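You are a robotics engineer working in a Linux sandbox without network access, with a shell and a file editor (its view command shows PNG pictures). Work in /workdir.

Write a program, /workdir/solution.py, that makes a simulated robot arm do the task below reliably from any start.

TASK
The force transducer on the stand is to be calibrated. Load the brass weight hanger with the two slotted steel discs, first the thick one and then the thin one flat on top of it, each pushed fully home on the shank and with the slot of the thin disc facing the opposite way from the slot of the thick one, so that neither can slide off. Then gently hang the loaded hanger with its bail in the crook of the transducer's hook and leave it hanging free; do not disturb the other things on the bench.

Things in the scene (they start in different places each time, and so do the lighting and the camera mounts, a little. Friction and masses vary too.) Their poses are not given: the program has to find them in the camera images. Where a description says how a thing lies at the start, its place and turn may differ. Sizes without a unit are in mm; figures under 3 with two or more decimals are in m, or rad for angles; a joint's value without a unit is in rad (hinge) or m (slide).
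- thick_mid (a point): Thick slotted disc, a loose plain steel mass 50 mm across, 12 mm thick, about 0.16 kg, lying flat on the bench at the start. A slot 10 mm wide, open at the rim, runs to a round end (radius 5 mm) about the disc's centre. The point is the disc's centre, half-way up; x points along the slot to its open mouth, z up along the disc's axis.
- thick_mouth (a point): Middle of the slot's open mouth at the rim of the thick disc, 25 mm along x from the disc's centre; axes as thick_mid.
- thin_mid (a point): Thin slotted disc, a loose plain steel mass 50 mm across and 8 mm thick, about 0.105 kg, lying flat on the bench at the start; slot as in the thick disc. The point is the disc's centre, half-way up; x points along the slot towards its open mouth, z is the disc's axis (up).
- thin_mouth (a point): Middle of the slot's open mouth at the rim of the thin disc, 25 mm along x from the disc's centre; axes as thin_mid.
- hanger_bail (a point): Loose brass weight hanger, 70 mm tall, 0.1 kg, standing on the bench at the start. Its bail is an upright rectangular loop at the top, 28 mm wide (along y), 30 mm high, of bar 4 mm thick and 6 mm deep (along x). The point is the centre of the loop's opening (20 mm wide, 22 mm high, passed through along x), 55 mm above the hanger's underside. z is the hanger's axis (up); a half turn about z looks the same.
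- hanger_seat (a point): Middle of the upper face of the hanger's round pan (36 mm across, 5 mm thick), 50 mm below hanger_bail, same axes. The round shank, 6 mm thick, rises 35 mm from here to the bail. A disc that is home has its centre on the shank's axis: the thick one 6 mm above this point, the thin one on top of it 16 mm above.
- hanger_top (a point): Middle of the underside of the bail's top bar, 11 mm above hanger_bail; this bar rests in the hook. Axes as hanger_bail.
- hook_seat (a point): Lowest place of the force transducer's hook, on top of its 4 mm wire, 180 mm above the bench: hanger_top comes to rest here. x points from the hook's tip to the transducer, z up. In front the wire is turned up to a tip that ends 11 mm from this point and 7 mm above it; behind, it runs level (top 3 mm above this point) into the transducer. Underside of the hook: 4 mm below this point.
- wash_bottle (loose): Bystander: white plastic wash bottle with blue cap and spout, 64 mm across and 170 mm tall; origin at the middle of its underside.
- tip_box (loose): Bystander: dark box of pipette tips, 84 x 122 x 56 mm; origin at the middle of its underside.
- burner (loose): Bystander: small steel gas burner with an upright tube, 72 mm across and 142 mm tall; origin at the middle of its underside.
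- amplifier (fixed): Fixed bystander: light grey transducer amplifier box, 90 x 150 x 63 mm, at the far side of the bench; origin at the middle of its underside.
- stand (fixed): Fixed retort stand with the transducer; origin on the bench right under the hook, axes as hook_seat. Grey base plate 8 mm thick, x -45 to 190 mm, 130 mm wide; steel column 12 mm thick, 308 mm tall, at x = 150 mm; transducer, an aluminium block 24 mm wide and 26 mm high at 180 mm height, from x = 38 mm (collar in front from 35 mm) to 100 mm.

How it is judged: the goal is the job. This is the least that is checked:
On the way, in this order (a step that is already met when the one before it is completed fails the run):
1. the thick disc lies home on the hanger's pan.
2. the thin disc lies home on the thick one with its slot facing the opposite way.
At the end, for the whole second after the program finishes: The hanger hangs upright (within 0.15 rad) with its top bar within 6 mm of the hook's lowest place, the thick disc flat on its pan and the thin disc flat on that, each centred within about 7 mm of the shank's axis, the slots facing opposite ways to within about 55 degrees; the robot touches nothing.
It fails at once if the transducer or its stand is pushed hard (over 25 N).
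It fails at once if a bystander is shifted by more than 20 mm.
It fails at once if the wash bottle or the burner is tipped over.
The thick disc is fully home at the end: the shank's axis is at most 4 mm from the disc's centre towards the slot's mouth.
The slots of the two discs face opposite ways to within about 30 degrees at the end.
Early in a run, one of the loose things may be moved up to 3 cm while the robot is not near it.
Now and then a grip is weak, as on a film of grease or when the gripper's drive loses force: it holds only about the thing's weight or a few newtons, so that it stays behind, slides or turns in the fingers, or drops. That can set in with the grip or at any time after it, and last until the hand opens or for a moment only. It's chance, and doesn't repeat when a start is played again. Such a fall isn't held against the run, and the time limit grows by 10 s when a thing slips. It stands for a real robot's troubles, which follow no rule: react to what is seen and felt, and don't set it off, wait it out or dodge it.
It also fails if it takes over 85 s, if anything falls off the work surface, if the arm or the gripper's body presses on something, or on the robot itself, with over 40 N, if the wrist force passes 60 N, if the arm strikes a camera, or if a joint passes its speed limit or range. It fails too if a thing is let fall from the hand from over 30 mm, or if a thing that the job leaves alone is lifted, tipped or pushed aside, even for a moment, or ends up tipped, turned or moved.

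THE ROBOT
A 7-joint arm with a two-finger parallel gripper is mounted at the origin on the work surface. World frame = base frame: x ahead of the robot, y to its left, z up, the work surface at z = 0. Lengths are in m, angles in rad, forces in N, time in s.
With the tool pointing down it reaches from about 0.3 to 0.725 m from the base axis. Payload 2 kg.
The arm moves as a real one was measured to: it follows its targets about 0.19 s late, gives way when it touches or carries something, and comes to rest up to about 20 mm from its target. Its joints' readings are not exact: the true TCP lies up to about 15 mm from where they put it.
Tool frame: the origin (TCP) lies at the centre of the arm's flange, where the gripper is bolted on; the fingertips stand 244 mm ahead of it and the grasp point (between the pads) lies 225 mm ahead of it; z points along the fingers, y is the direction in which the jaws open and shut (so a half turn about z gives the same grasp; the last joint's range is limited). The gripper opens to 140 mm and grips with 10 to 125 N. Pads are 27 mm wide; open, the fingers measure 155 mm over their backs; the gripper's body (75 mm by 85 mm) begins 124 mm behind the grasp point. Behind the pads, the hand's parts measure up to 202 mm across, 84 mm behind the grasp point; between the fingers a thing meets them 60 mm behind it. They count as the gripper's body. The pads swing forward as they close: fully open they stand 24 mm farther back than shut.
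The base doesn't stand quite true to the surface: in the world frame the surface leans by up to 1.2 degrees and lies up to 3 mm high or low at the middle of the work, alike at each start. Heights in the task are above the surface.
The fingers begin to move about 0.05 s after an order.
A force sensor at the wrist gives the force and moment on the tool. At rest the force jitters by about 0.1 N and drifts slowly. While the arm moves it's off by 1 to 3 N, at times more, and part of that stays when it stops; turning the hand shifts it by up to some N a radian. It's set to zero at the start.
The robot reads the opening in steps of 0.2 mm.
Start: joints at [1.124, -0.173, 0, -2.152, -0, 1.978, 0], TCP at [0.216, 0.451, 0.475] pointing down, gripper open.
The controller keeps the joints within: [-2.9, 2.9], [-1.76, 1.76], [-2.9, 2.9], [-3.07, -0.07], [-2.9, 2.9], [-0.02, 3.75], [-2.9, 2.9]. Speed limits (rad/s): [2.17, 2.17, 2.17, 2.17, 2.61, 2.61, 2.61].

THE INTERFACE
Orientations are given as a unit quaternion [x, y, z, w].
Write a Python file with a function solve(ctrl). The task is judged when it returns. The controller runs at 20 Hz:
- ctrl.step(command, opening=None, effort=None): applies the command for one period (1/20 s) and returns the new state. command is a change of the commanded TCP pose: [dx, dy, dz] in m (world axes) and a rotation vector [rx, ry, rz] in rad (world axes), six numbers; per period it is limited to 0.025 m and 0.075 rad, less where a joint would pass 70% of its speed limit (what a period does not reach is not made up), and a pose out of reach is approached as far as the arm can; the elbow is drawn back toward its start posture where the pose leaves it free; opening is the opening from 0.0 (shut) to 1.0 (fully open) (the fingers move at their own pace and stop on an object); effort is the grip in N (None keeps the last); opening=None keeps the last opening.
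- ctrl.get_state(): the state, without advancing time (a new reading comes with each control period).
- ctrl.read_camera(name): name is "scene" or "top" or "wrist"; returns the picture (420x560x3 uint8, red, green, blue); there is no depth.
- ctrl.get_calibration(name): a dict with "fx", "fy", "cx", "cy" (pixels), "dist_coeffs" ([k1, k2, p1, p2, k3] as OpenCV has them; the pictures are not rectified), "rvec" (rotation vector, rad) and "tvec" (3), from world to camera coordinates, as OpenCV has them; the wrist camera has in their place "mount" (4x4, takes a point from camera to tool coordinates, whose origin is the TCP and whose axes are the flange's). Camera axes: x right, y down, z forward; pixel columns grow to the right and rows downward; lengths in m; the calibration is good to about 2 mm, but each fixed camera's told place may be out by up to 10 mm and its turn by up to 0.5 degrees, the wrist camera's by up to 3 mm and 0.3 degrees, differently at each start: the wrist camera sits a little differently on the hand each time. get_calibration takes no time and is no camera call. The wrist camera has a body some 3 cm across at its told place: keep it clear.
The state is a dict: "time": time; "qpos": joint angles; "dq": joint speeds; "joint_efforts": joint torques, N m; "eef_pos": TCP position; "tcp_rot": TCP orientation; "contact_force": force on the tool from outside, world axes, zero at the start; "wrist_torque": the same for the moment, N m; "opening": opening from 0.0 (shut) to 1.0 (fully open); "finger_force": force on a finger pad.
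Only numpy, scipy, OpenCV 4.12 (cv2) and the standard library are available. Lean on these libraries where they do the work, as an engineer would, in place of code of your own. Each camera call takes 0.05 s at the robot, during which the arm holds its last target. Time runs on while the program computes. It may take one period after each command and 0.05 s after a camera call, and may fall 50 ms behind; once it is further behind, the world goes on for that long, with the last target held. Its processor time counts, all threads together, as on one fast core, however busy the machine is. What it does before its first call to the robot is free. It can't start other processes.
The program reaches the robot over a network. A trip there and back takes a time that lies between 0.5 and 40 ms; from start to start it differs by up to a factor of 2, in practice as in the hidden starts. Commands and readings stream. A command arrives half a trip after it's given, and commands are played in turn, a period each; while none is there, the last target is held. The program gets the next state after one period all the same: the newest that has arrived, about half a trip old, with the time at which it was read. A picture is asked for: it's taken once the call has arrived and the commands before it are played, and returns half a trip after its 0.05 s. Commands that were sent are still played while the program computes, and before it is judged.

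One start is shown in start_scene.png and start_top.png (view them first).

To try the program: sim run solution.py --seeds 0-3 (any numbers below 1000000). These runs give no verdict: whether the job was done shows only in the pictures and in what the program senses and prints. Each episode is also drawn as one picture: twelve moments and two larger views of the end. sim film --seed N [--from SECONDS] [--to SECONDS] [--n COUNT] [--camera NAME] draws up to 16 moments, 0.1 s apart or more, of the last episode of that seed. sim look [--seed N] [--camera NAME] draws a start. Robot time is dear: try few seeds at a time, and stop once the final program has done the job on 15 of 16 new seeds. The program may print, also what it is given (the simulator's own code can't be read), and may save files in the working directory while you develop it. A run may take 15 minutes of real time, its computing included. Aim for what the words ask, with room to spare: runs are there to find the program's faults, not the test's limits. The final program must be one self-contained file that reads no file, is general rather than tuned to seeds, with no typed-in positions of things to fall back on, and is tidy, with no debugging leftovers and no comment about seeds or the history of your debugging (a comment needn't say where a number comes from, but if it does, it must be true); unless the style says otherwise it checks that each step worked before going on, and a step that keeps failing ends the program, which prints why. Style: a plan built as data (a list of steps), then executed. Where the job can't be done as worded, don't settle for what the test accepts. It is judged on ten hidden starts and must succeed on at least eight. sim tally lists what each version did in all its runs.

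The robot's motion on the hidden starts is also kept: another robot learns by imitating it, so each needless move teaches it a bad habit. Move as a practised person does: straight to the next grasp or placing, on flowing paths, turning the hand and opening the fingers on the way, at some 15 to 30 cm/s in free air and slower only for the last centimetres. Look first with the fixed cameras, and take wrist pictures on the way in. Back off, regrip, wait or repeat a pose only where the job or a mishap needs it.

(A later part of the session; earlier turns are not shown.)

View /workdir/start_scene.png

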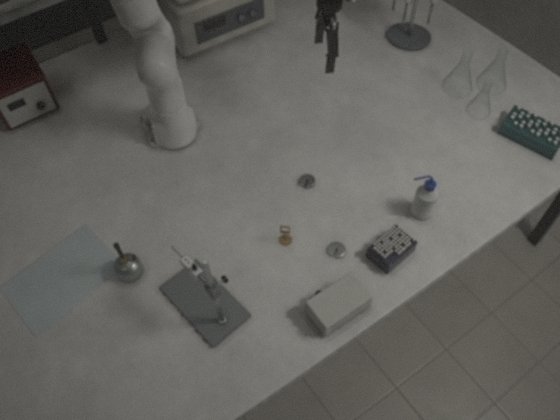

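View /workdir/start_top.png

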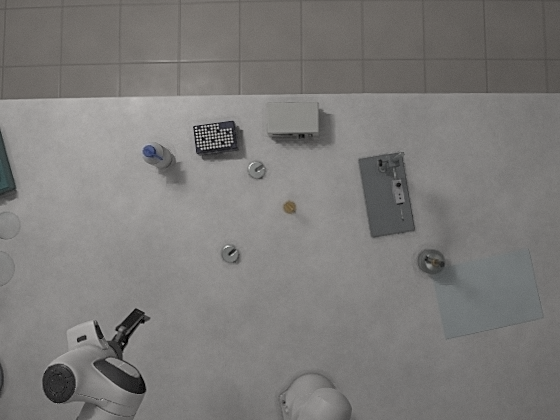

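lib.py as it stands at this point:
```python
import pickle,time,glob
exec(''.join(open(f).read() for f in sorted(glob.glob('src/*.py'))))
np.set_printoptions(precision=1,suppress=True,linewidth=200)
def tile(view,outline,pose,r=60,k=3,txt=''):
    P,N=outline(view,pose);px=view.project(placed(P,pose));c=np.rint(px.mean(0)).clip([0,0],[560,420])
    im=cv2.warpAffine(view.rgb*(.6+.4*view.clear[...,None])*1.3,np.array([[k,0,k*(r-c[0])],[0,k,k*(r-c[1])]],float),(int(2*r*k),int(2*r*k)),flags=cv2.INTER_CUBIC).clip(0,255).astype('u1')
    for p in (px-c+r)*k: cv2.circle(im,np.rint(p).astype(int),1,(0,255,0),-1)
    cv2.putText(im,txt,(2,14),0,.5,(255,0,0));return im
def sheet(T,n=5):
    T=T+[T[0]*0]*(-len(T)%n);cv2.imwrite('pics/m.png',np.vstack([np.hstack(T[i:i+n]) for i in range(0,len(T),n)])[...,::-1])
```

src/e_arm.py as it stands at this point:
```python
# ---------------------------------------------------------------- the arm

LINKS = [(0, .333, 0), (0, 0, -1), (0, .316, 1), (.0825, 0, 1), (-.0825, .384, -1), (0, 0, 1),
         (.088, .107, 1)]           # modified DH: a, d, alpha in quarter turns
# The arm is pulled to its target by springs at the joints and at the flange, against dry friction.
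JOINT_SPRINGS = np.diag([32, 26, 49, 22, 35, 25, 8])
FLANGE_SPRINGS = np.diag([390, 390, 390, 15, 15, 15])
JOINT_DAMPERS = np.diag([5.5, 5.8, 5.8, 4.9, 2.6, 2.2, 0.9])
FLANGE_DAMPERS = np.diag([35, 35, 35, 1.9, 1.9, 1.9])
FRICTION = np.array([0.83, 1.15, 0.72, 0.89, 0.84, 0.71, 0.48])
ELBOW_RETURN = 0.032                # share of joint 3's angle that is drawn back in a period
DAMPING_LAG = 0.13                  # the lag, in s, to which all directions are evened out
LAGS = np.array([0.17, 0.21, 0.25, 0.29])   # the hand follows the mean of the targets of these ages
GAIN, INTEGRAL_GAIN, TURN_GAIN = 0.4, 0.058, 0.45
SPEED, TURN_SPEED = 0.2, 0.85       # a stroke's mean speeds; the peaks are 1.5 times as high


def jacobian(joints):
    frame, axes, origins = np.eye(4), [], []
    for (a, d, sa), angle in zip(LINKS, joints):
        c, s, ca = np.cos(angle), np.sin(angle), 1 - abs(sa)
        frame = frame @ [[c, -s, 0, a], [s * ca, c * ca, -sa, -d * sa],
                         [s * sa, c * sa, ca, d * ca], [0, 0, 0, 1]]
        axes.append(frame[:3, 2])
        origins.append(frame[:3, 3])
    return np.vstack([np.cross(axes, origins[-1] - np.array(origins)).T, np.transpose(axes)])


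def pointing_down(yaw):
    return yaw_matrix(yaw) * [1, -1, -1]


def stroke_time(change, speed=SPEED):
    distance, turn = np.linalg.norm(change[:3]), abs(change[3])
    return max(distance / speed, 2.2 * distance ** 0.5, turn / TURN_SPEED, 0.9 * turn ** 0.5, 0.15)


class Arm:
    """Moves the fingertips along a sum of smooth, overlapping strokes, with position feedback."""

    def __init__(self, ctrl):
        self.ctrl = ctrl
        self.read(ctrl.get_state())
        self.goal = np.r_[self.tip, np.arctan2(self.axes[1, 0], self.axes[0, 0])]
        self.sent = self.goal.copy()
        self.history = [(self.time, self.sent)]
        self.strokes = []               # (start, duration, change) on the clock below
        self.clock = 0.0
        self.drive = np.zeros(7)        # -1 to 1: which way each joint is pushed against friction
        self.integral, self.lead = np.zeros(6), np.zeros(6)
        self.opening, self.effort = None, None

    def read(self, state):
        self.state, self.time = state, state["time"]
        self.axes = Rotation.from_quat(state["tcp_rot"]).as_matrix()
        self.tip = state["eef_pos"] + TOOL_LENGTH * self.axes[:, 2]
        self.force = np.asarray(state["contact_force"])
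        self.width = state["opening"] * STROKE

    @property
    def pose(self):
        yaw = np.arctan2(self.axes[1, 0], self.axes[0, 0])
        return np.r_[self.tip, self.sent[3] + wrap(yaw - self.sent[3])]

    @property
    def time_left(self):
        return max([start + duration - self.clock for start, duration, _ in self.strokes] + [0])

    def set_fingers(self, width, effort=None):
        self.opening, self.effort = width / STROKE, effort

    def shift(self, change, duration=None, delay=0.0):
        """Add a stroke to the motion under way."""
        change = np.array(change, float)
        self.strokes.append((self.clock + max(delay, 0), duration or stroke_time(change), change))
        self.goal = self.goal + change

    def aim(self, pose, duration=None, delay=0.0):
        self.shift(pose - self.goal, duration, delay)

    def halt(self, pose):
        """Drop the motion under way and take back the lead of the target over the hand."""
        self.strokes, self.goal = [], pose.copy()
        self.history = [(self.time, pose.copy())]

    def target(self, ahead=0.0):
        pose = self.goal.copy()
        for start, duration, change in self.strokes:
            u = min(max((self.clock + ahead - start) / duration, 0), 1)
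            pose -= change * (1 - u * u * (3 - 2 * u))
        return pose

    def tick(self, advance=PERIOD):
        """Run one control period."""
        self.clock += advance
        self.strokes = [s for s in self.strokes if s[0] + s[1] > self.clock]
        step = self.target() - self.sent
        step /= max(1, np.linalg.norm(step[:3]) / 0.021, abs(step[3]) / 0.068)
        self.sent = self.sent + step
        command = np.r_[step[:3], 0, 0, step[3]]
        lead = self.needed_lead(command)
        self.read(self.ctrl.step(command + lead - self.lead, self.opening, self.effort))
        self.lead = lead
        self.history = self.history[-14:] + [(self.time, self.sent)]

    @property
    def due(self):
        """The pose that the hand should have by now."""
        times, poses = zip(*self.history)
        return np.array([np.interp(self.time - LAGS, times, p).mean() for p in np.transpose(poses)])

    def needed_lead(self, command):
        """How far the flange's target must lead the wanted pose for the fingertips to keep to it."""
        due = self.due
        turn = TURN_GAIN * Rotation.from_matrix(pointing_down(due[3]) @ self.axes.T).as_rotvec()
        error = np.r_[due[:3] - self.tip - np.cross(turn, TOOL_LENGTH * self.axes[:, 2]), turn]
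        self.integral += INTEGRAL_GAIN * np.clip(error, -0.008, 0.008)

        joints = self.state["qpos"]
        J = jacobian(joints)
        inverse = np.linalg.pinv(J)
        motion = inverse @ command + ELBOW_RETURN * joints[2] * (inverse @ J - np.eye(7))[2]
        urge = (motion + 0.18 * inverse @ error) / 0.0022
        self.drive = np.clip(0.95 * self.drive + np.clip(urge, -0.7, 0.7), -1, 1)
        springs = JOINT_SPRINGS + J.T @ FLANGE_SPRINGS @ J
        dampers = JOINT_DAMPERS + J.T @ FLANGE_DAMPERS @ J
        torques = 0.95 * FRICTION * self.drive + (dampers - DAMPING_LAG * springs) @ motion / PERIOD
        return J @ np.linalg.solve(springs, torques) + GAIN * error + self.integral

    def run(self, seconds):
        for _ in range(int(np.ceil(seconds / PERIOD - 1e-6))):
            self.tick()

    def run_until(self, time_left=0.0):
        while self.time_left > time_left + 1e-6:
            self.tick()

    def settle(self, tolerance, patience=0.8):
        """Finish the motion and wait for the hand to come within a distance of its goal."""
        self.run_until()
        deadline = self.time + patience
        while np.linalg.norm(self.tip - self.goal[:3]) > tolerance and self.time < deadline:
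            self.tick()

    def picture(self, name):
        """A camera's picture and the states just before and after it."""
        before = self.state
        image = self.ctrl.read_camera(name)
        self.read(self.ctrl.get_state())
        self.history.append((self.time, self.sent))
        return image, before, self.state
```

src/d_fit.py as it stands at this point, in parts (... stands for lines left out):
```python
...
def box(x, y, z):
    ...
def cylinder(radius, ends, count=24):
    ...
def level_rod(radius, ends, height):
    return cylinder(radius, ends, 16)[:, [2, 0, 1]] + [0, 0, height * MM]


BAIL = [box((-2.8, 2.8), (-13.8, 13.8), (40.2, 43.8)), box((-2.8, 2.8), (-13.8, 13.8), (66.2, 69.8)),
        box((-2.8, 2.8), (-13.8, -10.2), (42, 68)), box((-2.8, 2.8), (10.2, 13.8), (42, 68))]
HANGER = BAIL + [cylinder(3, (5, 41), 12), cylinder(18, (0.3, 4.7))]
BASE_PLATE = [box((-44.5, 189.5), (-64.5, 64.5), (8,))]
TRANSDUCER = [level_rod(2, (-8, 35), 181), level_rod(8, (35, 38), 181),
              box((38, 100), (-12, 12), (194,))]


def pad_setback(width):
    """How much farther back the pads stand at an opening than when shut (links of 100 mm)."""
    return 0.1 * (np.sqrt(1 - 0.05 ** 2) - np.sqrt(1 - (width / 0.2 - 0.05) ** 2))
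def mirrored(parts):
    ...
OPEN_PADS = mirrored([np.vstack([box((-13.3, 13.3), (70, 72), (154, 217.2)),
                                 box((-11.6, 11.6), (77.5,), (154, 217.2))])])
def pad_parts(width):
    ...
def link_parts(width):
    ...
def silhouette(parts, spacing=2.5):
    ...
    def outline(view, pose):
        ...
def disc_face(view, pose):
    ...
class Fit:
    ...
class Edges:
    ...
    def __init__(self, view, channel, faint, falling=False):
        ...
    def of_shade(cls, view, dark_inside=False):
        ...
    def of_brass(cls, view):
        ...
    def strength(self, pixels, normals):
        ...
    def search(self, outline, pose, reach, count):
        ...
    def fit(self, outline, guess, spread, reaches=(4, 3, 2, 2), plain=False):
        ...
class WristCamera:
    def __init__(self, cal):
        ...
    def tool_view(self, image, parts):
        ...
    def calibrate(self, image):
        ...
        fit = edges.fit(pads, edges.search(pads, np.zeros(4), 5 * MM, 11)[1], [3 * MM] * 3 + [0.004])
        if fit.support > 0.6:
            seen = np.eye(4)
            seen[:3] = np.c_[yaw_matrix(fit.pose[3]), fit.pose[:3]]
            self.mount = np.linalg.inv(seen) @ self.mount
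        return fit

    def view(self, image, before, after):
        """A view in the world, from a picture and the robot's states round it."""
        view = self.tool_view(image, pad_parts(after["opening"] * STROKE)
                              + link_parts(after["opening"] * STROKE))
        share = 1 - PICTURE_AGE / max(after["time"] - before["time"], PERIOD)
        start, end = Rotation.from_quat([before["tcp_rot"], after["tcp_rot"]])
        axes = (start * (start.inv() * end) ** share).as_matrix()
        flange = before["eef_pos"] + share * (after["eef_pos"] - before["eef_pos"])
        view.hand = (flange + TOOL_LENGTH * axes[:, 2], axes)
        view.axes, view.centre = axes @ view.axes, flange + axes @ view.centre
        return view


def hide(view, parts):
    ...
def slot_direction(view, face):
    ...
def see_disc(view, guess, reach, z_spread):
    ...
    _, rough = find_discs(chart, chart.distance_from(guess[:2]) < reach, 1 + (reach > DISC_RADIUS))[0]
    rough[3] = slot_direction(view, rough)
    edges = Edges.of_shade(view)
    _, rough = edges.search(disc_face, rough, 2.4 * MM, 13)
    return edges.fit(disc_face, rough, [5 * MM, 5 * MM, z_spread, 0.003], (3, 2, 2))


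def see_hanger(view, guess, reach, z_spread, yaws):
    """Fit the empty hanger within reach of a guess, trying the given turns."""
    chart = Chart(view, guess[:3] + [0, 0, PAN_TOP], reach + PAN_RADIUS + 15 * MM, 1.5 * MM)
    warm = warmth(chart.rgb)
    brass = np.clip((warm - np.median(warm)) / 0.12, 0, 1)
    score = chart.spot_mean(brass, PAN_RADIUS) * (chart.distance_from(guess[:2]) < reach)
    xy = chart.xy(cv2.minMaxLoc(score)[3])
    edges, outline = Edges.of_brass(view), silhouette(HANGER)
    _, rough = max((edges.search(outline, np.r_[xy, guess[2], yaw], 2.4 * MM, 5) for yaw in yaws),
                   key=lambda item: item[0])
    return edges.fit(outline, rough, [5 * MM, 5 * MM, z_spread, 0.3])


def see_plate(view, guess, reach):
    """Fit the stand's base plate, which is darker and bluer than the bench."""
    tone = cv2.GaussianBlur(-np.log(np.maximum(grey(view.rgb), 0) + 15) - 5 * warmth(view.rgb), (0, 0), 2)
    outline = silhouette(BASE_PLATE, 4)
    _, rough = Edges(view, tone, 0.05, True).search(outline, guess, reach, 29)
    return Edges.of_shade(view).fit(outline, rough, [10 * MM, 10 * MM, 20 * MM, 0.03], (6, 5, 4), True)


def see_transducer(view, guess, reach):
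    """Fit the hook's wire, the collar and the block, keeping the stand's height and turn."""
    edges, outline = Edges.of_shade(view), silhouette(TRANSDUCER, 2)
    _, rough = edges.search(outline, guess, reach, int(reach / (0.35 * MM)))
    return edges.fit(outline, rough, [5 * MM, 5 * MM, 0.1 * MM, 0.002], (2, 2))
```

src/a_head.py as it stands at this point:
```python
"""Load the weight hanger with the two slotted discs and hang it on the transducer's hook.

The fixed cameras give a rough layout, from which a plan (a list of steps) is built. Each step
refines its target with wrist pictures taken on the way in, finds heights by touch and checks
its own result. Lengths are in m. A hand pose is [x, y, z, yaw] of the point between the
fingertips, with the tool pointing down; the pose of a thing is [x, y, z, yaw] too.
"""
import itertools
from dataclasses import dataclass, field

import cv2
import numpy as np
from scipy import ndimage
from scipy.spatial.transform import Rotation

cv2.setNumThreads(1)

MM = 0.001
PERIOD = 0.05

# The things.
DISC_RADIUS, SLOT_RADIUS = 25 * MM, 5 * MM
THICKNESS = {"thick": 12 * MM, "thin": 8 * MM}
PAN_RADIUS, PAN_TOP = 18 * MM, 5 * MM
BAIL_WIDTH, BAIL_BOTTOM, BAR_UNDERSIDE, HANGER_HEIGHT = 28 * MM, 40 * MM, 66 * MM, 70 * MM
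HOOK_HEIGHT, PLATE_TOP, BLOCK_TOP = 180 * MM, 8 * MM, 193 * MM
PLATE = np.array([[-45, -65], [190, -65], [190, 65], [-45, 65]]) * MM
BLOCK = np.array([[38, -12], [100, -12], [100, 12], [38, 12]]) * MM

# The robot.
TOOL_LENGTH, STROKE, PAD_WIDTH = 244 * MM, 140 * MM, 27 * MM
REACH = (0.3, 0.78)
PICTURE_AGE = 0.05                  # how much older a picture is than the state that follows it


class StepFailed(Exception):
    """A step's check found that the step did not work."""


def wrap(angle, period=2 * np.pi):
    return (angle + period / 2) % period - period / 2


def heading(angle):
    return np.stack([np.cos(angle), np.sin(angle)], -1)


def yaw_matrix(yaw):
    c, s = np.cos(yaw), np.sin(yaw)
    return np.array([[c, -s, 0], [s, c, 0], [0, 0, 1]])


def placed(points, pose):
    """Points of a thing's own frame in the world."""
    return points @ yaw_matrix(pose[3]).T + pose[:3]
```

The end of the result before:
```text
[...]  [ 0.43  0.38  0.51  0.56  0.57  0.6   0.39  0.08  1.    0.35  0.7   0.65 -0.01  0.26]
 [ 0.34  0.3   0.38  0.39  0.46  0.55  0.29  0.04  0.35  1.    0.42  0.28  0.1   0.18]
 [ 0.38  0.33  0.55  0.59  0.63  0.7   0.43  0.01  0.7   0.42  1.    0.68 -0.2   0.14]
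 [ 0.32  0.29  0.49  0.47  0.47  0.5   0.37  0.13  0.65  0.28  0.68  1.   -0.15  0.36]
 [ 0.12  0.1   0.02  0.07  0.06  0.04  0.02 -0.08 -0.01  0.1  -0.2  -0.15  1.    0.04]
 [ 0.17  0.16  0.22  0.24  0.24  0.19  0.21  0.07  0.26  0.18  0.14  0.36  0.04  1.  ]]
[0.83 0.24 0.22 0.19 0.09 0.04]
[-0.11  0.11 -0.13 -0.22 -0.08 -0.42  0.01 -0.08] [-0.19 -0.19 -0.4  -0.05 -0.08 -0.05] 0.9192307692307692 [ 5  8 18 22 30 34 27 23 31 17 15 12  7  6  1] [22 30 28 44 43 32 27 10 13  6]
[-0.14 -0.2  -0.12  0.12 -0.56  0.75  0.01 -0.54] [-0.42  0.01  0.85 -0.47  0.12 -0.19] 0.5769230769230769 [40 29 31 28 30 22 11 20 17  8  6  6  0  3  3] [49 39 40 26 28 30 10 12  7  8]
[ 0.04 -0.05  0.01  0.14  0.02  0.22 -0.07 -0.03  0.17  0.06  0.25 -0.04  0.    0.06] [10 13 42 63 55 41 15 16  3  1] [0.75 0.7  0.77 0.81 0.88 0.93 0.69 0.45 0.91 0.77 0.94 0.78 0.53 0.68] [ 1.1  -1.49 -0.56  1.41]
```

```bash
cd /workdir; cat >> src/c_survey.py <<'E'
def shade_round(view, face):
    """Log brightness against the bench about a disc, by radius (mm) and angle from the camera."""
    toward = view.centre - face[:3]
    angles = np.arctan2(toward[1], toward[0]) + np.radians(np.arange(0, 360, 5))
    offsets = np.arange(50)[:, None, None] * MM * heading(angles)
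    pixels = view.project(face[:3] + np.insert(offsets, 2, 0, axis=-1))
    shade = np.log(np.maximum(sample(grey(view.rgb), pixels), 1))
    basis = np.insert(offsets, 2, 1, axis=-1)
    bench = abs(shade[42:] - np.median(shade[42:])) < 0.2
    return shade - basis @ np.linalg.lstsq(basis[42:][bench], shade[42:][bench], rcond=None)[0]


def thickness_cues(top, scene, face, scene_shift):
    """For each fixed camera, a measure of the side and shadow that a disc shows."""
    guess = face + scene_shift
    chart = Chart(scene, guess[:3], 60 * MM, 2 * MM)
    _, scene_face = find_discs(chart, chart.distance_from(guess[:2]) < 25 * MM, 1)[0]
    above, aslant = shade_round(top, face), shade_round(scene, scene_face)
    contrast = abs(ndimage.gaussian_filter(aslant, (1, 2), mode=("nearest", "wrap")))
    extent = np.clip(np.maximum.accumulate(contrast[43::-1]) / 0.08 - 0.5, 0, 1).sum(0)
    return np.array([-3.5 * above[24:28].mean() - 12 * above[33:40].mean(),
                     0.1 * extent[np.r_[-6:7, 30:43]].mean() - 13 * aslant[33:42].mean()])


def posts(xy, radius, low, high, margin):
    """Obstacles as rows of upright cylinders [x, y, radius, low, high, wanted margin], from mm."""
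    xy = np.reshape(xy, (-1, 2))
    return np.c_[xy, np.tile(np.array([radius, low, high, margin]) * MM, (len(xy), 1))]


def survey_bottle(top):
    """The wash bottle as posts, from its blue cap and spout."""
    chart = Chart(top, [0.65, 0, 135 * MM], 0.55, 3 * MM)
    warm = warmth(chart.rgb)
    blue = (np.median(warm) - warm) * chart.clear
    _, level, _, pixel = cv2.minMaxLoc(chart.spot_mean(blue, 14 * MM))
    cap = chart.xy(pixel)
    _, blobs = cv2.connectedComponents(np.uint8(blue > 0.35 * level))
    distance = chart.distance_from(cap)
    end = cv2.minMaxLoc(distance * (blobs == blobs[pixel[::-1]]) * (distance < 75 * MM))[3]
    spout = np.linspace(cap, top.at_height(np.r_[chart.xy(end), chart.z], 165 * MM)[:2], 5)
    return np.vstack([posts(cap, 32, 0, 115, 25), posts(cap, 17, 0, 142, 25),
                      posts(spout, 5, 140, 172, 25)])


def survey_tip_box(top):
    """The tip box as posts: the place with the most fine contrast, and the outline round it."""
    chart = Chart(top, [0.75, 0, 52 * MM], 0.42, 3 * MM)
    shade = np.log(np.maximum(grey(chart.rgb), 0) + 15)
    speckle = np.minimum(abs(shade - cv2.medianBlur(shade, 5)), 0.25)
    xy = chart.xy(cv2.minMaxLoc(chart.spot_mean(speckle, 50 * MM))[3])
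    corners = np.array([[-42, -61], [42, -61], [42, 61], [-42, 61]]) * MM
    _, xy, yaw = chart.match(chart.edges(0.2), polygon_outline(corners, 12), grid(xy, 15 * MM, 11),
                             np.radians(np.arange(0, 180, 4)))
    inside = np.array(list(itertools.product((-30, -10, 10, 30), (-49, -25, 0, 25, 49)))) * MM
    return posts(xy + inside @ yaw_matrix(yaw)[:2, :2].T, 15, 0, 56, 20)


def survey_burner(top, others):
    """The burner as posts: the round outline of its size that is none of the other things."""
    chart, free = bench_chart(top, 20 * MM, 3 * MM)
    for xy in others:
        free &= chart.distance_from(xy) > 60 * MM
    xy = chart.xy(cv2.minMaxLoc(chart.ring_score(chart.edges(0.03), 36 * MM) * free)[3])
    return np.vstack([posts(xy, 38, 0, 85, 25), posts(xy, 10, 0, 142, 30)])


E
cat > src/f_paths.py <<'E'
# ---------------------------------------------------------------- paths and turns

OPEN_WIDTH = 66 * MM                # the opening with which the fingers pass a disc
DISC_GATE = 46 * MM                 # how far from the shank a disc starts to be slid on
WRIST_RANGE = 2.6                   # the largest turn of the hand from the arm's own direction


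def hand_shape(width, load=None):
    """The hand as boxes [x, |y|, half x, half y, low, high] about the fingertips.

    load is the range of heights, in mm, of the discs that the hand carries.
    """
    half = width / 2 / MM
    boxes = [(0, half + 4, 14, 4, 0, 60), (0, half + 14, 15, 14, 60, 78),
             (0, 0, 19, 66 + 0.55 * half, 78, 145), (0, 0, 38, 58, 145, 170), (0, 0, 40, 43, 170, 244),
             (-74, 0, 18, 34, 205, 244), (0, 0, 70, 70, 244, 400)]
    if load:
        boxes += [(0, 0, 24, 12, *load), (0, 0, 20, 20, *load)]
    return np.array(boxes) * MM


def clearances(poses, shape, obstacles):
    """The gap between the hand at each pose (rows) and each obstacle (columns)."""
    poses = np.atleast_2d(poses)[:, None, None]
    x, y, radius, low, high, _ = obstacles.T[..., None]
    dx, dy, c, s = x - poses[..., 0], y - poses[..., 1], np.cos(poses[..., 3]), np.sin(poses[..., 3])
    ahead = np.maximum(abs(c * dx + s * dy - shape[:, 0]) - shape[:, 2], 0)
    aside = np.maximum(abs(abs(c * dy - s * dx) - shape[:, 1]) - shape[:, 3], 0)
    vertical = np.maximum(poses[..., 2] + shape[:, 4] - high, low - poses[..., 2] - shape[:, 5])
    return np.maximum(np.hypot(ahead, aside) - radius, vertical).min(-1)


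def pose_penalty(poses, obstacles):
    """The time, in s, that it is worth to avoid each pose for its gaps and its wrist angle."""
    lack = obstacles[:, 5] - clearances(poses, hand_shape(OPEN_WIDTH), obstacles)
    wrist = abs(poses[:, 3] - np.arctan2(poses[:, 1], poses[:, 0]))
    return (np.maximum(lack.max(1), 0) / (10 * MM)) ** 2 + 100 * (wrist > WRIST_RANGE)


def leg_cost(start, end):
    """Roughly the time of a move, with a little extra for any turning."""
    turning = abs(end[..., 3] - start[..., 3]) / TURN_SPEED
    moving = 0.5 + np.linalg.norm(end[..., :2] - start[..., :2], axis=-1) / SPEED
    return np.maximum(moving, turning) + 0.3 * turning


def route(start, end, shape, obstacles, lift, drop):
    """The quickest arch of strokes (change, duration, delay) that keeps clear of the obstacles.

    It rises at least lift above its start and comes down at least drop onto its end.
    """
    ends = clearances([start, end], shape, obstacles).min(0)
    wanted = np.minimum(obstacles[:, 5], ends - 2.5 * MM)
    across = (end - start) * [1, 1, 0, 1]
    lowest, t_across = max(start[2] + lift, end[2] + drop), stroke_time(across)
    arches = []
    for top in lowest + np.array([0, 20, 40, 60, 90, 130, 180]) * MM:
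        up, down = np.array([0, 0, top - start[2], 0]), np.array([0, 0, end[2] - top, 0])
        t_up, t_down = (stroke_time(c) if abs(c[2]) > MM else PERIOD for c in (up, down))
        for early, late, ease in itertools.product((0.3, 0.55, 0.85), (0.3, 0.55, 0.85), (0.5, 0)):
            total = early * t_up + t_across + late * t_down
            rise, sink = max(t_up, ease * total), max(t_down, ease * total)
            arches.append((total + 2 * top - 0.1 * ease,
                           [(up, rise, 0), (across, t_across, early * t_up), (down, sink, total - sink)]))
    best = (-np.inf, None)
    for _, strokes in sorted(arches, key=lambda arch: arch[0]):
        times = np.linspace(0, sum(strokes[-1][1:]), 28)[:, None]
        path = start + sum(change * ease_in_out((times - delay) / duration)
                           for change, duration, delay in strokes)
        slack = (clearances(path, shape, obstacles) - wanted).min()
        if slack >= 0:
            return strokes
        best = max(best, (slack, strokes), key=lambda item: item[0])
    return best[1]


def with_yaws(xyz, yaws):
    return np.c_[np.broadcast_to(xyz, (len(yaws), 3)), yaws]


def disc_grasps(face, obstacles):
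    """Hand poses on a disc that leave its slot free, the slot's turn in the hand, and penalties."""
    skews = np.tile(np.radians([0, -17, 17, -34, 34]), 5)
    slots = np.repeat(np.arange(-2, 3) * np.pi, 5) + skews
    poses = with_yaws(face[:3] - [0, 0, 10 * MM], wrap(face[3]) - slots)
    # With the slot towards the camera the hanger is in full view while the disc is slid on.
    penalty = pose_penalty(poses, obstacles) + 4 * abs(skews) + 0.3 * (np.cos(slots) > 0)
    keep = np.argsort(penalty)[:8]
    return poses[keep], slots[keep], penalty[keep]


def loading_cost(start, hanger, yaws, slot, obstacles):
    """The cost of bringing a held disc to the hanger with each of the hand's turns."""
    home = with_yaws(hanger[:3] + [0, 0, 10 * MM], yaws)
    gate = home - np.c_[DISC_GATE * heading(yaws + slot), np.zeros((len(yaws), 2))]
    return leg_cost(start, gate) + np.maximum(pose_penalty(home, obstacles), pose_penalty(gate, obstacles))


E
python3 - <<'E'
p='/workdir/src/e_arm.py';s=open(p).read()
s=s.replace("def stroke_time(","def ease_in_out(u):\n    u = np.clip(u, 0, 1)\n    return u * u * (3 - 2 * u)\n\n\ndef stroke_time(")
a=s.index("    def target(");b=s.index("        step /= max")
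s=s[:a]+'''    def target(self, ahead=0.0):
        return self.goal - sum(change * (1 - ease_in_out((self.clock + ahead - start) / duration))
                               for start, duration, change in self.strokes)

    @property
    def push(self):
        """The force that has built up on the hand in the last half second."""
        return self.forces[-1] - np.median(self.forces[-11:-2], axis=0)

    def tick(self):
        """Run one control period, and watch for a knock and for the loss of a held thing."""
        self.clock += PERIOD
        self.strokes = [s for s in self.strokes if s[0] + s[1] > self.clock]
        step = self.target() - self.sent
'''+s[b:]
s=s.replace('''[(self.time, self.sent)]

    @property
    def due''','''[(self.time, self.sent)]
        self.forces = self.forces[-10:] + [self.force]
        if self.held_width and self.width < self.held_width - 5 * MM:
            self.held_width = None
            raise StepFailed("the thing slipped out of the fingers")
        if self.force_limit and np.linalg.norm(self.force) > self.force_limit:
            raise StepFailed("the hand ran into something")

    @property
    def due''')
s=s.replace('''        self.opening, self.effort = None, None
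''','''        self.opening, self.effort = 1.0, None
        self.forces = [self.force] * 11
        self.held_width, self.force_limit = None, FORCE_LIMIT
''')
s=s.replace("SPEED, TURN_SPEED =","FORCE_LIMIT, TOUCH_FORCE, TOUCH_SPEED = 22.0, 2.2, 0.025\nSPEED, TURN_SPEED =")
s=s.replace('''    def picture(self''','''    def touch_down(self, lowest):
        """Sink until the hand meets something, and return the fingertips' height there."""
        while self.tip[2] > lowest:
            self.shift([0, 0, -TOUCH_SPEED * PERIOD, 0], 2 * PERIOD)
            self.tick()
            if self.push[2] > TOUCH_FORCE:
                self.halt(np.r_[self.goal[:2], self.tip[2], self.goal[3]])
                return self.tip[2]
            if self.goal[2] < lowest - 20 * MM:
                break
        raise StepFailed("nothing was felt where the hand should have come to rest")

    def move_fingers(self, width, seconds, effort=None):
        for between in np.linspace(self.width, width, round(seconds / PERIOD) + 1)[1:]:
            self.set_fingers(between, effort)
            self.tick()

    def grip(self, width, effort):
        """Close gently on a thing of a known width."""
        self.move_fingers(width, 0.25, effort)
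        self.set_fingers(width - 15 * MM, effort)
        self.run(0.25)
        if abs(self.width - width) > 3 * MM:
            raise StepFailed(f"the fingers closed to {self.width / MM:.0f} mm, not {width / MM:.0f} mm")
        self.held_width = width

    def release(self, width):
        self.held_width = None
        self.move_fingers(width, 0.2)

    def picture(self''')
open(p,'w').write(s)
p='/workdir/src/d_fit.py';s=open(p).read()
s=s.replace("TRANSDUCER = [level_rod(2, (-8, 35), 181),","TRANSDUCER = [np.vstack([ball(2, (-11, 0, 187)), ball(2, (0, 0, 178))]),\n              level_rod(2, (0, 35), 181),")
s=s.replace("BAIL = [",'''def ball(radius, centre):
    points = np.array([p for p in itertools.product(range(-2, 3), repeat=3) if any(p)])
    return (radius * points / np.linalg.norm(points, axis=1)[:, None] + centre) * MM


BAIL = [''',1)
s=s.replace("def see_plate",'''def see_bail(view, guess, reach, yaws):
    """Fit the bail of a hanger whose pan may be covered, keeping the hanger's height."""
    edges, outline = Edges.of_brass(view), silhouette(BAIL, 2)
    count = int(reach / (0.6 * MM)) + 1
    _, rough = max((edges.search(outline, np.r_[guess[:3], yaw], reach, count) for yaw in yaws),
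                   key=lambda item: item[0])
    return edges.fit(outline, rough, [5 * MM, 5 * MM, 0.1 * MM, 0.2], (3, 2, 2))


def see_plate''')
open(p,'w').write(s)
E
sed -i 's/^PICTURE_AGE = 0.05 /PICTURE_AGE = 0.06 /' src/a_head.py
cat > src/g_job.py <<'E'
# ---------------------------------------------------------------- the job

GRIP = 45.0                         # N
TIP_GAP = {"thick": 3 * MM, "thin": 1.5 * MM}   # fingertips above the underside of a held disc
SEAT = {"thick": PAN_TOP, "thin": PAN_TOP + THICKNESS["thick"]}     # where each disc comes to lie
BAIL_GRIP = 33 * MM                 # fingertips above the underside of the held hanger
HOOK_GATE = 36 * MM                 # how far before the hook's seat the bail starts to be threaded
THREAD_LIFT = 13 * MM               # the top bar's height over the seat, with the hook mid-opening
HALF_TURN = np.arange(9) * np.pi / 9
HAND_YAWS = np.arange(-15, 16) * np.pi / 12


def rise(height):
    return np.array([0, 0, height, 0])


class Job:
    """What is known of the bench, and the steps of the plan."""

    def __init__(self, ctrl):
        self.fixed = {name: ctrl.get_calibration(name) for name in ("top", "scene")}
        self.lenses = {name: Lens(cal) for name, cal in self.fixed.items()}
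        self.wrist = WristCamera(ctrl.get_calibration("wrist"))
        self.arm = Arm(ctrl)
        self.hanger = self.stand = self.bystanders = None
        self.discs = {}                 # the upper faces of the discs that lie loose
        self.loaded = {}                # the slot's turn against the bail, for each disc that is home
        self.sure_of_thick = False
        self.in_hand = None             # the held thing's pose about the fingertips

    # ------------------------------------------------------------ looking

    def fixed_view(self, name, count=1):
        image = np.mean([self.arm.picture(name)[0] for _ in range(count)], axis=0, dtype=np.float32)
        axes = Rotation.from_rotvec(np.ravel(self.fixed[name]["rvec"])).as_matrix().T
        lens = self.lenses[name]
        return View(lens.undistort(image), lens.K, axes, -axes @ np.ravel(self.fixed[name]["tvec"]))

    def wrist_view(self):
        return self.wrist.view(*self.arm.picture("wrist"))

    def run_until_in_sight(self, points, earliest, latest):
        """Move on until the wrist camera has some points in sight, within a span of time left."""
        self.arm.run_until(earliest)
        while self.arm.time_left > latest and not self.wrist.shows(points, self.arm):
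            self.arm.tick()

    def held_pose(self, view):
        """Where the held thing was when a wrist picture was taken."""
        tip, axes = view.hand
        return np.r_[tip + axes * [1, -1, -1] @ self.in_hand[:3],
                     np.arctan2(axes[1, 0], axes[0, 0]) + self.in_hand[3]]

    def note_held_pose(self, view, pose):
        change = pose - self.held_pose(view)
        self.in_hand += np.r_[change[:3] @ (view.hand[1] * [1, -1, -1]), wrap(change[3])]

    def hand_for(self, pose):
        """The hand pose that puts the held thing at a pose."""
        yaw = pose[3] - self.in_hand[3]
        return np.r_[pose[:3] - yaw_matrix(yaw) @ self.in_hand[:3], yaw]

    # ------------------------------------------------------------ moving

    def obstacles(self, without=()):
        along = self.stand[:2] + np.outer([-6, 8, 22, 50, 72, 94, 120, 150], heading(self.stand[3])) * MM
        rows = [self.bystanders, posts(along[:3], 7, 174, 190, 15), posts(along[3:7], 16, 165, 215, 25),
                posts(along[7], 35, 160, 200, 25), posts(along[7], 8, 0, 308, 25)]
        rows += [posts(face[:2], 25, 0, face[2] / MM, 10)
                 for name, face in self.discs.items() if name not in without]
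        if "hanger" not in without:
            base = self.hanger[2] / MM
            load = sum(THICKNESS[name] for name in self.loaded) / MM
            rows += [posts(self.hanger[:2], 14, 0, base + 70, 14),
                     posts(self.hanger[:2], 25 if load else 18, 0, base + 5 + load, 10)]
        return np.vstack(rows)

    def travel(self, end, shape, lift, drop):
        arm = self.arm
        for change, duration, delay in route(arm.goal, end, shape, self.obstacles(), lift, drop):
            arm.shift(change, duration, delay)

    def steer(self, end):
        """Bend the motion under way to a corrected end."""
        change = end - self.arm.goal
        self.arm.shift(change, max(stroke_time(change), self.arm.time_left - 0.3, 0.25))

    def cost_after_loading(self, name):
        """For each of HAND_YAWS at which a disc may be loaded, the cost of the rest of the job."""
        if name == "thin":
            return 0.6 * abs(HAND_YAWS - self.stand[3]) / TURN_SPEED
        starts, costs = with_yaws(self.hanger[:3], HAND_YAWS), []
        for grasp, slot, penalty in zip(*disc_grasps(self.discs["thin"], self.obstacles(THICKNESS))):
            costs.append((leg_cost(starts, grasp) + penalty, slot,
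                          self.cost_of_loading(grasp, slot, HAND_YAWS) + self.cost_after_loading("thin")))
        return costs

    def cost_of_loading(self, start, slot, yaws):
        return loading_cost(start, self.hanger, yaws, slot, self.obstacles(("hanger", *THICKNESS)))

    def best_loading(self, name, start, slot, after):
        """The (cost, hand yaw) of the best way to load a disc whose slot has a given turn in hand."""
        def opposite(direction, own_slot):
            return wrap(direction + np.pi - own_slot)[..., None] + np.array([-2, 0, 2]) * np.pi

        if name == "thin":
            yaws = opposite(np.array(self.hanger[3] + self.loaded["thick"]), slot)
            rest = np.interp(yaws, HAND_YAWS, after)
        else:
            yaws = HAND_YAWS
            rest = np.min([fetch + np.interp(opposite(yaws + slot, thin_slot), HAND_YAWS, load).min(1)
                           for fetch, thin_slot, load in after], axis=0)
        costs = self.cost_of_loading(start, slot, yaws) + rest
        return costs.min(), yaws[costs.argmin()]

    def best_grasp(self, name):
        """The hand's turn for the grasp of a disc that makes the rest of the job quickest."""
        after = self.cost_after_loading(name)
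        grasps, slots, penalties = disc_grasps(self.discs[name], self.obstacles([name]))
        onward = [self.best_loading(name, grasp, slot, after)[0] for grasp, slot in zip(grasps, slots)]
        return grasps[np.argmin(leg_cost(self.arm.target(), grasps) + penalties + onward), 3]

    # ------------------------------------------------------------ the steps

    def survey(self):
        """Find the things with the fixed cameras, and the wrist camera's true place on the hand."""
        self.wrist.calibrate(self.arm.picture("wrist")[0])
        top, scene = self.fixed_view("top", 2), self.fixed_view("scene")
        self.hanger = survey_hanger(top) + rise(BENCH_GUESS)
        score, self.stand = survey_stand(top)
        (_, first), (second_score, second) = survey_discs(top)[:2]
        if score < 0.3 or second_score < 0.12:
            raise StepFailed("the top camera does not show the stand and both discs")
        shift = (survey_hanger(scene) - self.hanger) * [1, 1, 0, 0]
        cues = thickness_cues(top, scene, first, shift) - thickness_cues(top, scene, second, shift)
        self.discs = dict(zip(THICKNESS, (first, second) if cues.sum() > 0 else (second, first)))
        self.sure_of_thick = abs(cues.sum()) > 0.45 and cues.prod() > 0
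        bottle = survey_bottle(top)
        burner = survey_burner(top, [pose[:2] for pose in (first, second, self.hanger, bottle[0])])
        self.bystanders = np.vstack([bottle, survey_tip_box(top), burner])

    def reach_disc(self, name):
        """Bring the open hand just over a disc, correcting the way by wrist pictures."""
        arm, shape = self.arm, hand_shape(OPEN_WIDTH)
        yaw, hover = self.best_grasp(name), 8 * MM - pad_setback(OPEN_WIDTH)
        arm.set_fingers(OPEN_WIDTH)
        self.travel(np.r_[self.discs[name][:3], yaw] + rise(hover), shape,
                    lift=0 if arm.goal[2] > 0.05 else 25 * MM, drop=35 * MM)
        reach, sightings = 55 * MM, 0
        for earliest, latest in ((1.6, 0.7), (0.7, 0.35), (0.2, 0.1), (0, 0)):
            face = self.discs[name]
            self.run_until_in_sight(placed(cylinder(35, (0,), 6), face), earliest, latest)
            fit = see_disc(self.wrist_view(), face, reach, 2 * MM)
            if fit.in_sight < 0.65 or fit.support < 0.8:
                continue
            self.discs[name], reach, sightings = fit.pose, 15 * MM, sightings + 1
            turn = wrap(fit.pose[3] - face[3])
            yaw = yaw + turn if abs(turn) < 0.25 else self.best_grasp(name)
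            self.steer(np.r_[fit.pose[:3], yaw] + rise(hover))
            if arm.time_left < 0.75 and (sightings > 1 or latest < 0.2):
                break
        if not sightings:
            raise StepFailed(f"the wrist camera does not show the {name} disc")
        arm.run_until(0.1)
        arm.line_up(3.5 * MM)

    def feel_thickness(self, name):
        """Touch a disc's face and then the bench beside it; return the thickness and the bench."""
        arm, narrow = self.arm, 24 * MM
        arm.shift(rise(pad_setback(OPEN_WIDTH)))
        arm.move_fingers(narrow, 0.35)
        face = arm.touch_down(self.discs[name][2] - 15 * MM) + pad_setback(narrow)
        arm.shift(rise(2 * MM))
        arm.run(0.2)
        arm.move_fingers(OPEN_WIDTH, 0.3)
        bench = arm.touch_down(face - 25 * MM) + pad_setback(OPEN_WIDTH)
        return face - bench, bench

    def pick_disc(self, name):
        arm = self.arm
        self.reach_disc(name)
        if self.sure_of_thick:
            arm.shift(rise(-THICKNESS[name] + 2 * MM), 0.35)
            bench = arm.touch_down(self.discs[name][2] - 35 * MM) + pad_setback(OPEN_WIDTH)
        else:
            thickness, bench = self.feel_thickness(name)
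            self.sure_of_thick = True
            if thickness < np.mean(list(THICKNESS.values())):
                self.discs = {"thick": self.discs["thin"], "thin": self.discs["thick"]}
                return self.pick_disc(name)
        arm.aim(np.r_[arm.goal[:2], bench + TIP_GAP[name] - pad_setback(2 * DISC_RADIUS), arm.goal[3]], 0.1)
        arm.run(0.1)
        arm.grip(2 * DISC_RADIUS, GRIP)
        face = self.discs[name]
        self.in_hand = np.r_[0, 0, bench + THICKNESS[name] - arm.tip[2], wrap(face[3] - arm.pose[3])]

    def check_held_disc(self, view):
        fit = see_disc(view, self.held_pose(view), 10 * MM, 0.1 * MM)
        if fit.support < 0.75:
            raise StepFailed("the disc has slipped in the fingers")
        self.note_held_pose(view, fit.pose)
        return fit.pose

    def see_standing_hanger(self, view, reach, z_spread, yaws):
        """Update the hanger's pose from a view, and tell whether it was seen well."""
        if self.loaded:
            fit = see_bail(view, self.hanger, min(reach, 15 * MM), yaws)
        else:
            fit = see_hanger(view, self.hanger, reach, z_spread, yaws)
        if fit.in_sight < 0.45 or fit.support < 0.65:
            return False
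        self.hanger = np.r_[fit.pose[:3], self.hanger[3] + wrap(fit.pose[3] - self.hanger[3], np.pi)]
        return True

    def load_disc(self, name):
        """Carry the held disc to the hanger, slide it home on the shank and lay it down."""
        arm = self.arm
        del self.discs[name]
        yaw = self.best_loading(name, arm.goal, self.in_hand[3], self.cost_after_loading(name))[1]
        height = SEAT[name] + THICKNESS[name]

        def before_shank(distance):
            direction = yaw + self.in_hand[3]
            return self.hand_for(np.r_[self.hanger[:2] - distance * heading(direction),
                                       self.hanger[2] + height + SLIDE_GAP[name], direction])

        self.travel(before_shank(DISC_GATE), hand_shape(2 * DISC_RADIUS, (-2, 11)), 25 * MM, 15 * MM)
        known = bool(self.loaded)
        for earliest, latest in ((1.3, 0.7), (0.5, 0.3), (0, 0))[known:]:
            self.run_until_in_sight(placed(cylinder(20, (0, 60), 4), self.hanger), earliest, latest)
            if not latest:
                arm.line_up(2.5 * MM)
            view = self.wrist_view()
            hide(view, [placed(cylinder(25, (-THICKNESS[name] / MM, 0)), self.check_held_disc(view))])
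            seen = self.see_standing_hanger(view, 15 * MM if known else 55 * MM, 3 * MM,
                                            [self.hanger[3]] if known and not latest else HALF_TURN)
            known |= seen
            self.steer(before_shank(DISC_GATE))
        if not seen:
            raise StepFailed("the wrist camera does not show the hanger")

        forward = np.r_[heading(yaw + self.in_hand[3]), 0, 0]
        arm.shift(forward * (DISC_GATE - 31 * MM), 0.45)
        arm.run(0.25)
        arm.line_up(1 * MM, along=forward[:2])
        arm.aim(before_shank(-0.5 * MM), 0.75)
        arm.run_until(0.2)
        arm.touch_down(arm.goal[2] - SLIDE_GAP[name] - 10 * MM)
        if name == "thick":
            self.hanger[2] = arm.tip[2] + self.in_hand[2] - height
        for _ in range(3):
            offset, _ = self.disc_on_shank(name)
            if np.linalg.norm(offset) < 2.3 * MM or np.linalg.norm(offset) > 20 * MM:
                break
            arm.shift(np.r_[-offset, 3 * MM, 0], 0.3)
            arm.run(0.5)
            arm.touch_down(arm.goal[2] - 12 * MM)
        arm.release(OPEN_WIDTH)
        self.in_hand = None
        arm.shift(rise(4 * MM), 0.2)
        arm.run(0.1)
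        offset, slot = self.disc_on_shank(name)
        if np.linalg.norm(offset) > 3.2 * MM:
            raise StepFailed(f"the {name} disc lies {np.linalg.norm(offset) / MM:.0f} mm from home")
        if name == "thin" and abs(wrap(slot - self.loaded["thick"] - np.pi)) > 0.3:
            raise StepFailed("the slots do not face opposite ways")
        self.loaded[name] = slot

    def disc_on_shank(self, name):
        """Look at the disc under the hand: its offset from the shank, and its turn against the bail."""
        view = self.wrist_view()
        bail = see_bail(view, self.hanger, 10 * MM, [self.hanger[3]])
        if bail.support < 0.6:
            raise StepFailed("the hanger is not where it stood")
        self.hanger = bail.pose
        hide(view, [placed(part, self.hanger) for part in BAIL])
        face = see_disc(view, self.hanger + rise(SEAT[name] + THICKNESS[name]), 15 * MM, 0.1 * MM).pose
        return (face - self.hanger)[:2], face[3] - self.hanger[3]

    def pick_hanger(self):
        """Take the bail by its sides, so that its opening stays free."""
        arm = self.arm
        grasps = with_yaws(self.hanger[:3] + [0, 0, BAIL_GRIP],
                           wrap(self.hanger[3], np.pi) + np.arange(-1, 2) * np.pi)
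        costs = (abs(grasps[:, 3] - arm.goal[3]) / TURN_SPEED + leg_cost(grasps, self.stand)
                 + pose_penalty(grasps, self.obstacles(["hanger"])))
        arm.aim(grasps[costs.argmin()])
        arm.settle(2.5 * MM)
        arm.move_fingers(BAIL_WIDTH + 14 * MM, 0.1)
        arm.grip(BAIL_WIDTH, GRIP)
        self.in_hand = np.r_[0, 0, self.hanger[2] - arm.tip[2], 0]

    def hang(self):
        """Carry the hanger to the hook, thread the bail over its tip and let it down."""
        arm = self.arm

        def before_hook(distance):
            return self.hand_for(np.r_[self.stand[:2] - distance * heading(self.stand[3]),
                                       self.stand[2] + HOOK_HEIGHT + THREAD_LIFT - BAR_UNDERSIDE,
                                       self.stand[3]])

        view = self.wrist_view()
        guess = self.held_pose(view)
        self.note_held_pose(view, see_bail(view, guess, 6 * MM, [guess[3]]).pose)
        self.stand[2] = self.hanger[2]
        self.travel(before_hook(HOOK_GATE), hand_shape(BAIL_WIDTH, (-33, -8)), 20 * MM, 0)
        heights = [self.hanger[2]]
        for earliest in (0.7, 0.3):
            arm.run_until(earliest)
            fit = see_plate(self.load_hidden(self.wrist_view()), self.stand, 35 * MM)
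            if fit.support > 0.5 and fit.in_sight > 0.25:
                heights.append(fit.pose[2])
                self.stand = np.r_[fit.pose[:2], np.mean(heights), fit.pose[3]]
                self.steer(before_hook(HOOK_GATE))
        arm.run_until()
        arm.line_up(6 * MM)
        fit = see_transducer(self.load_hidden(self.wrist_view()), self.stand, 12 * MM)
        if fit.support < 0.7:
            raise StepFailed("the wrist camera does not show the hook")
        self.stand = fit.pose
        arm.aim(before_hook(24 * MM), 0.35)
        arm.run(0.4)
        fit = see_transducer(self.load_hidden(self.wrist_view()), self.stand, 5 * MM)
        self.stand = fit.pose
        arm.aim(before_hook(0), 0.7)
        while arm.time_left > 0:
            arm.tick()
            if -arm.push[:2] @ heading(self.stand[3]) > 4:
                raise StepFailed("the bail met the hook's tip")
        arm.touch_down(arm.goal[2] - THREAD_LIFT - 10 * MM)
        arm.run(0.1)
        arm.release(OPEN_WIDTH)
        arm.run(0.1)
        arm.shift(np.r_[-30 * MM * heading(self.stand[3]), 55 * MM, 0])
        arm.settle(5 * MM)
        self.wrist_view()

    def load_hidden(self, view):
        hide(view, [placed(part, self.held_pose(view)) for part in BAIL + [cylinder(26, (5, 25))]])
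        return view


def solve(ctrl):
    job = Job(ctrl)
    try:
        job.survey()
        job.pick_disc("thick"); job.load_disc("thick"); job.pick_disc("thin"); job.load_disc("thin")
        job.pick_hanger(); job.hang()
    except StepFailed as e:
        print("FAILED", e)
E
sed -i 's/^BAIL_GRIP = /SLIDE_GAP = {"thick": 9 * MM, "thin": 6 * MM}   # how far above that it is slid on\nBENCH_GUESS = 3 * MM\n&/' src/g_job.py
python3 - <<'E'
p='/workdir/src/d_fit.py';s=open(p).read()
s=s.replace('''    def view(self, image, before''','''    def shows(self, points, arm):
        """Whether points of the world are now in the picture and not behind the fingers."""
        view = View(None, self.lens.K, self.mount[:3, :3], self.mount[:3, 3])
        hide(view, pad_parts(arm.width) + link_parts(arm.width))
        return sample(view.clear, view.project((points - arm.state["eef_pos"]) @ arm.axes)[None]).all()

    def view(self, image, before''')
open(p,'w').write(s)
p='/workdir/src/e_arm.py';s=open(p).read()
s=s.replace('''    def touch_down''','''    def line_up(self, tolerance, along=(0, 0)):
        """Move on until the hand is over its goal, or over the line that leads there."""
        deadline = self.time + self.time_left + 0.8
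        while self.time < deadline:
            miss = self.pose - self.goal
            aside = miss[:2] - (miss[:2] @ along) * np.asarray(along)
            if np.linalg.norm(aside) < tolerance and abs(miss[3]) < 0.06:
                return
            self.tick()

    def touch_down''')
open(p,'w').write(s)
E
cat > devtail.py <<'E'

import pickle, traceback
_solve=solve
def solve(ctrl):
    np.set_printoptions(precision=1,suppress=True,linewidth=200)
    D=dict(cal={n:ctrl.get_calibration(n) for n in('top','scene','wrist')},pics=[],log=[],fits=[],touch=[],txt=[]);g=globals();A=[];undo=[]
    def say(*a): D['txt'].append('%5.2f '%(A[0].time if A else 0)+' '.join(map(str,a)))
    def hook(cls,n,after=None,before=None):
        f=getattr(cls,n) if cls else g[n];undo.append((cls,n,f))
        def w(*a,**k):
            if before: before(*a)
            r=f(*a,**k)
            if after: after(r,*a)
            return r
        setattr(cls,n,w) if cls else g.__setitem__(n,w)
    hook(Arm,'__init__',lambda r,s,c:A.append(s))
    hook(Arm,'tick',None,lambda s:D['log'].append((s.time,s.sent.copy(),s.pose,s.due,s.state)))
    hook(Arm,'picture',lambda r,s,n:D['pics'].append((n,*r)))
    hook(Arm,'touch_down',lambda r,s,*a:(D['touch'].append((s.time,s.pose,s.width)),say('touch',s.pose*1e3,s.push)))
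    hook(Arm,'grip',lambda r,s,*a:say('grip',s.pose*1e3,'%.1f %.1f'%(s.width*1e3,s.state['finger_force'])))
    hook(Job,'survey',lambda r,s:(D.update(job={k:v for k,v in s.__dict__.items() if k in('hanger','stand','bystanders')}),say('survey',s.sure_of_thick,{k:v*1e3 for k,v in s.discs.items()},s.hanger*1e3,s.stand*1e3)))
    hook(Job,'note_held_pose',lambda r,s,*a:say('   in hand',s.in_hand*1e3))
    hook(Job,'disc_on_shank',lambda r,s,*a:say('ON SHANK',r[0]*1e3,'%.1f deg'%np.degrees(wrap(r[1]))))
    hook(Job,'travel',lambda r,s,*a:say('travel',s.arm.goal*1e3,'%.2f'%s.arm.time_left))
    for n in('pick_disc','load_disc','pick_hanger','hang'): hook(Job,n,None,lambda s,*a,n=n:say('==',n,*a))
    hook(Job,'feel_thickness',lambda r,*a:say('FEEL',np.array(r)*1e3))
    for n in('see_disc','see_hanger','see_bail','see_plate','see_transducer'):
        hook(None,n,lambda r,v,*a,n=n:(D['fits'].append((n,len(D['pics'])-1,a,r.pose.copy(),r.support,r.in_sight,np.packbits(v.clear>.5))),say('  ',n,r.pose*1e3,'%.2f %.2f'%(r.support,r.in_sight))))
    g['print']=lambda *a:say('PRINT',*a)
    try: _solve(ctrl)
    except Exception: say('PRINT',traceback.format_exc())
    finally:
        del g['print']
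        for cls,n,f in undo[::-1]: setattr(cls,n,f) if cls else g.__setitem__(n,f)
        key='%.5f'%D['cal']['top']['tvec'][0];pickle.dump(D,open('data/r_%s.pkl'%key,'wb'));print('KEY',key)
        print('\n'.join(t for t in D['txt'] if any(k in t for k in('PRINT','SHANK','FEEL'))))
E
cat > run.sh <<'E'
#!/bin/bash
cd /workdir; cat src/*.py > solution.py; cat solution.py devtail.py > dev.py
sim run dev.py --seeds $1 | tee last.txt | grep -v printed:
awk '/^seed [0-9]+:/{s=$2+0} /KEY/{print s,$2}' last.txt | while read s k; do mv data/r_$k.pkl data/s$s.pkl; done
E
cat > show.py <<'E'
from lib import *
import sys
def load(s):
    D=pickle.load(open(f'data/s{s}.pkl','rb'));W=WristCamera(D['cal']['wrist']);W.calibrate(D['pics'][0][1]);return D,W
def fview(D,W,f):
    v=W.view(*D['pics'][f[1]][1:]);v.clear=np.float32(np.unpackbits(f[6]).reshape(420,560));return v
O=dict(see_disc=disc_face,see_hanger=silhouette(HANGER),see_bail=silhouette(BAIL),see_plate=silhouette(BASE_PLATE),see_transducer=silhouette(TRANSDUCER))
if __name__=='__main__':
    D,W=load(sys.argv[1]);t0,t1=map(float,(sys.argv[2:]+[0,99][len(sys.argv)-2:]));print('\n'.join(t for t in D['txt'] if t0<=float(t[:5])<=t1));T=[]
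    for f in D['fits']:
        t=D['pics'][f[1]][3]['time'];big=f[0]=='see_plate'
        if t0<=t<=t1:T.append(tile(fview(D,W,f),O[f[0]],f[3],140 if big else 70,1 if big else 2,'%.1f %s %.2f'%(t,f[0][4:],f[4])))
    sheet(T,6)
E
chmod +x run.sh; ./run.sh 0; python3 show.py 0
```

View /workdir/pics/m.png

```text
seed 0: ran (4.82 s, 0.22 s of it while the program computed)
  peaks (forces smoothed over 0.04 s; joint_speed as a share of its limit): {'wrist_N': 15.34, 'joint_speed': 0.31}
    KEY 0.04373
     3.48 PRINT FAILED the fingers closed to 47 mm, not 50 mm
seed 0 drawn, picture: /workdir/pics/film_7_0.png
1 run
 0.30 survey True {'thick': array([ 464. ,  305.4,   10. , 3665.2]), 'thin': array([ 539.2,  355.2,   10. , 1361.4])} [516.  85.   3.   0.] [ 598.4 -206.1    0.   104.7]
 0.30 == pick_disc thick
 0.30 travel [464.  305.4  14.1 523.6] 1.77
 1.25    see_disc [ 477.1  300.1   11.2 3647.8] 1.00 0.89
 1.93    see_disc [ 472.5  301.3   12.9 3656.4] 1.00 0.93
 2.88 touch [474.7 301.8   4.  513.3] [-3.5 -2.8 18.2]
 3.48 PRINT FAILED the fingers closed to 47 mm, not 50 mm
```

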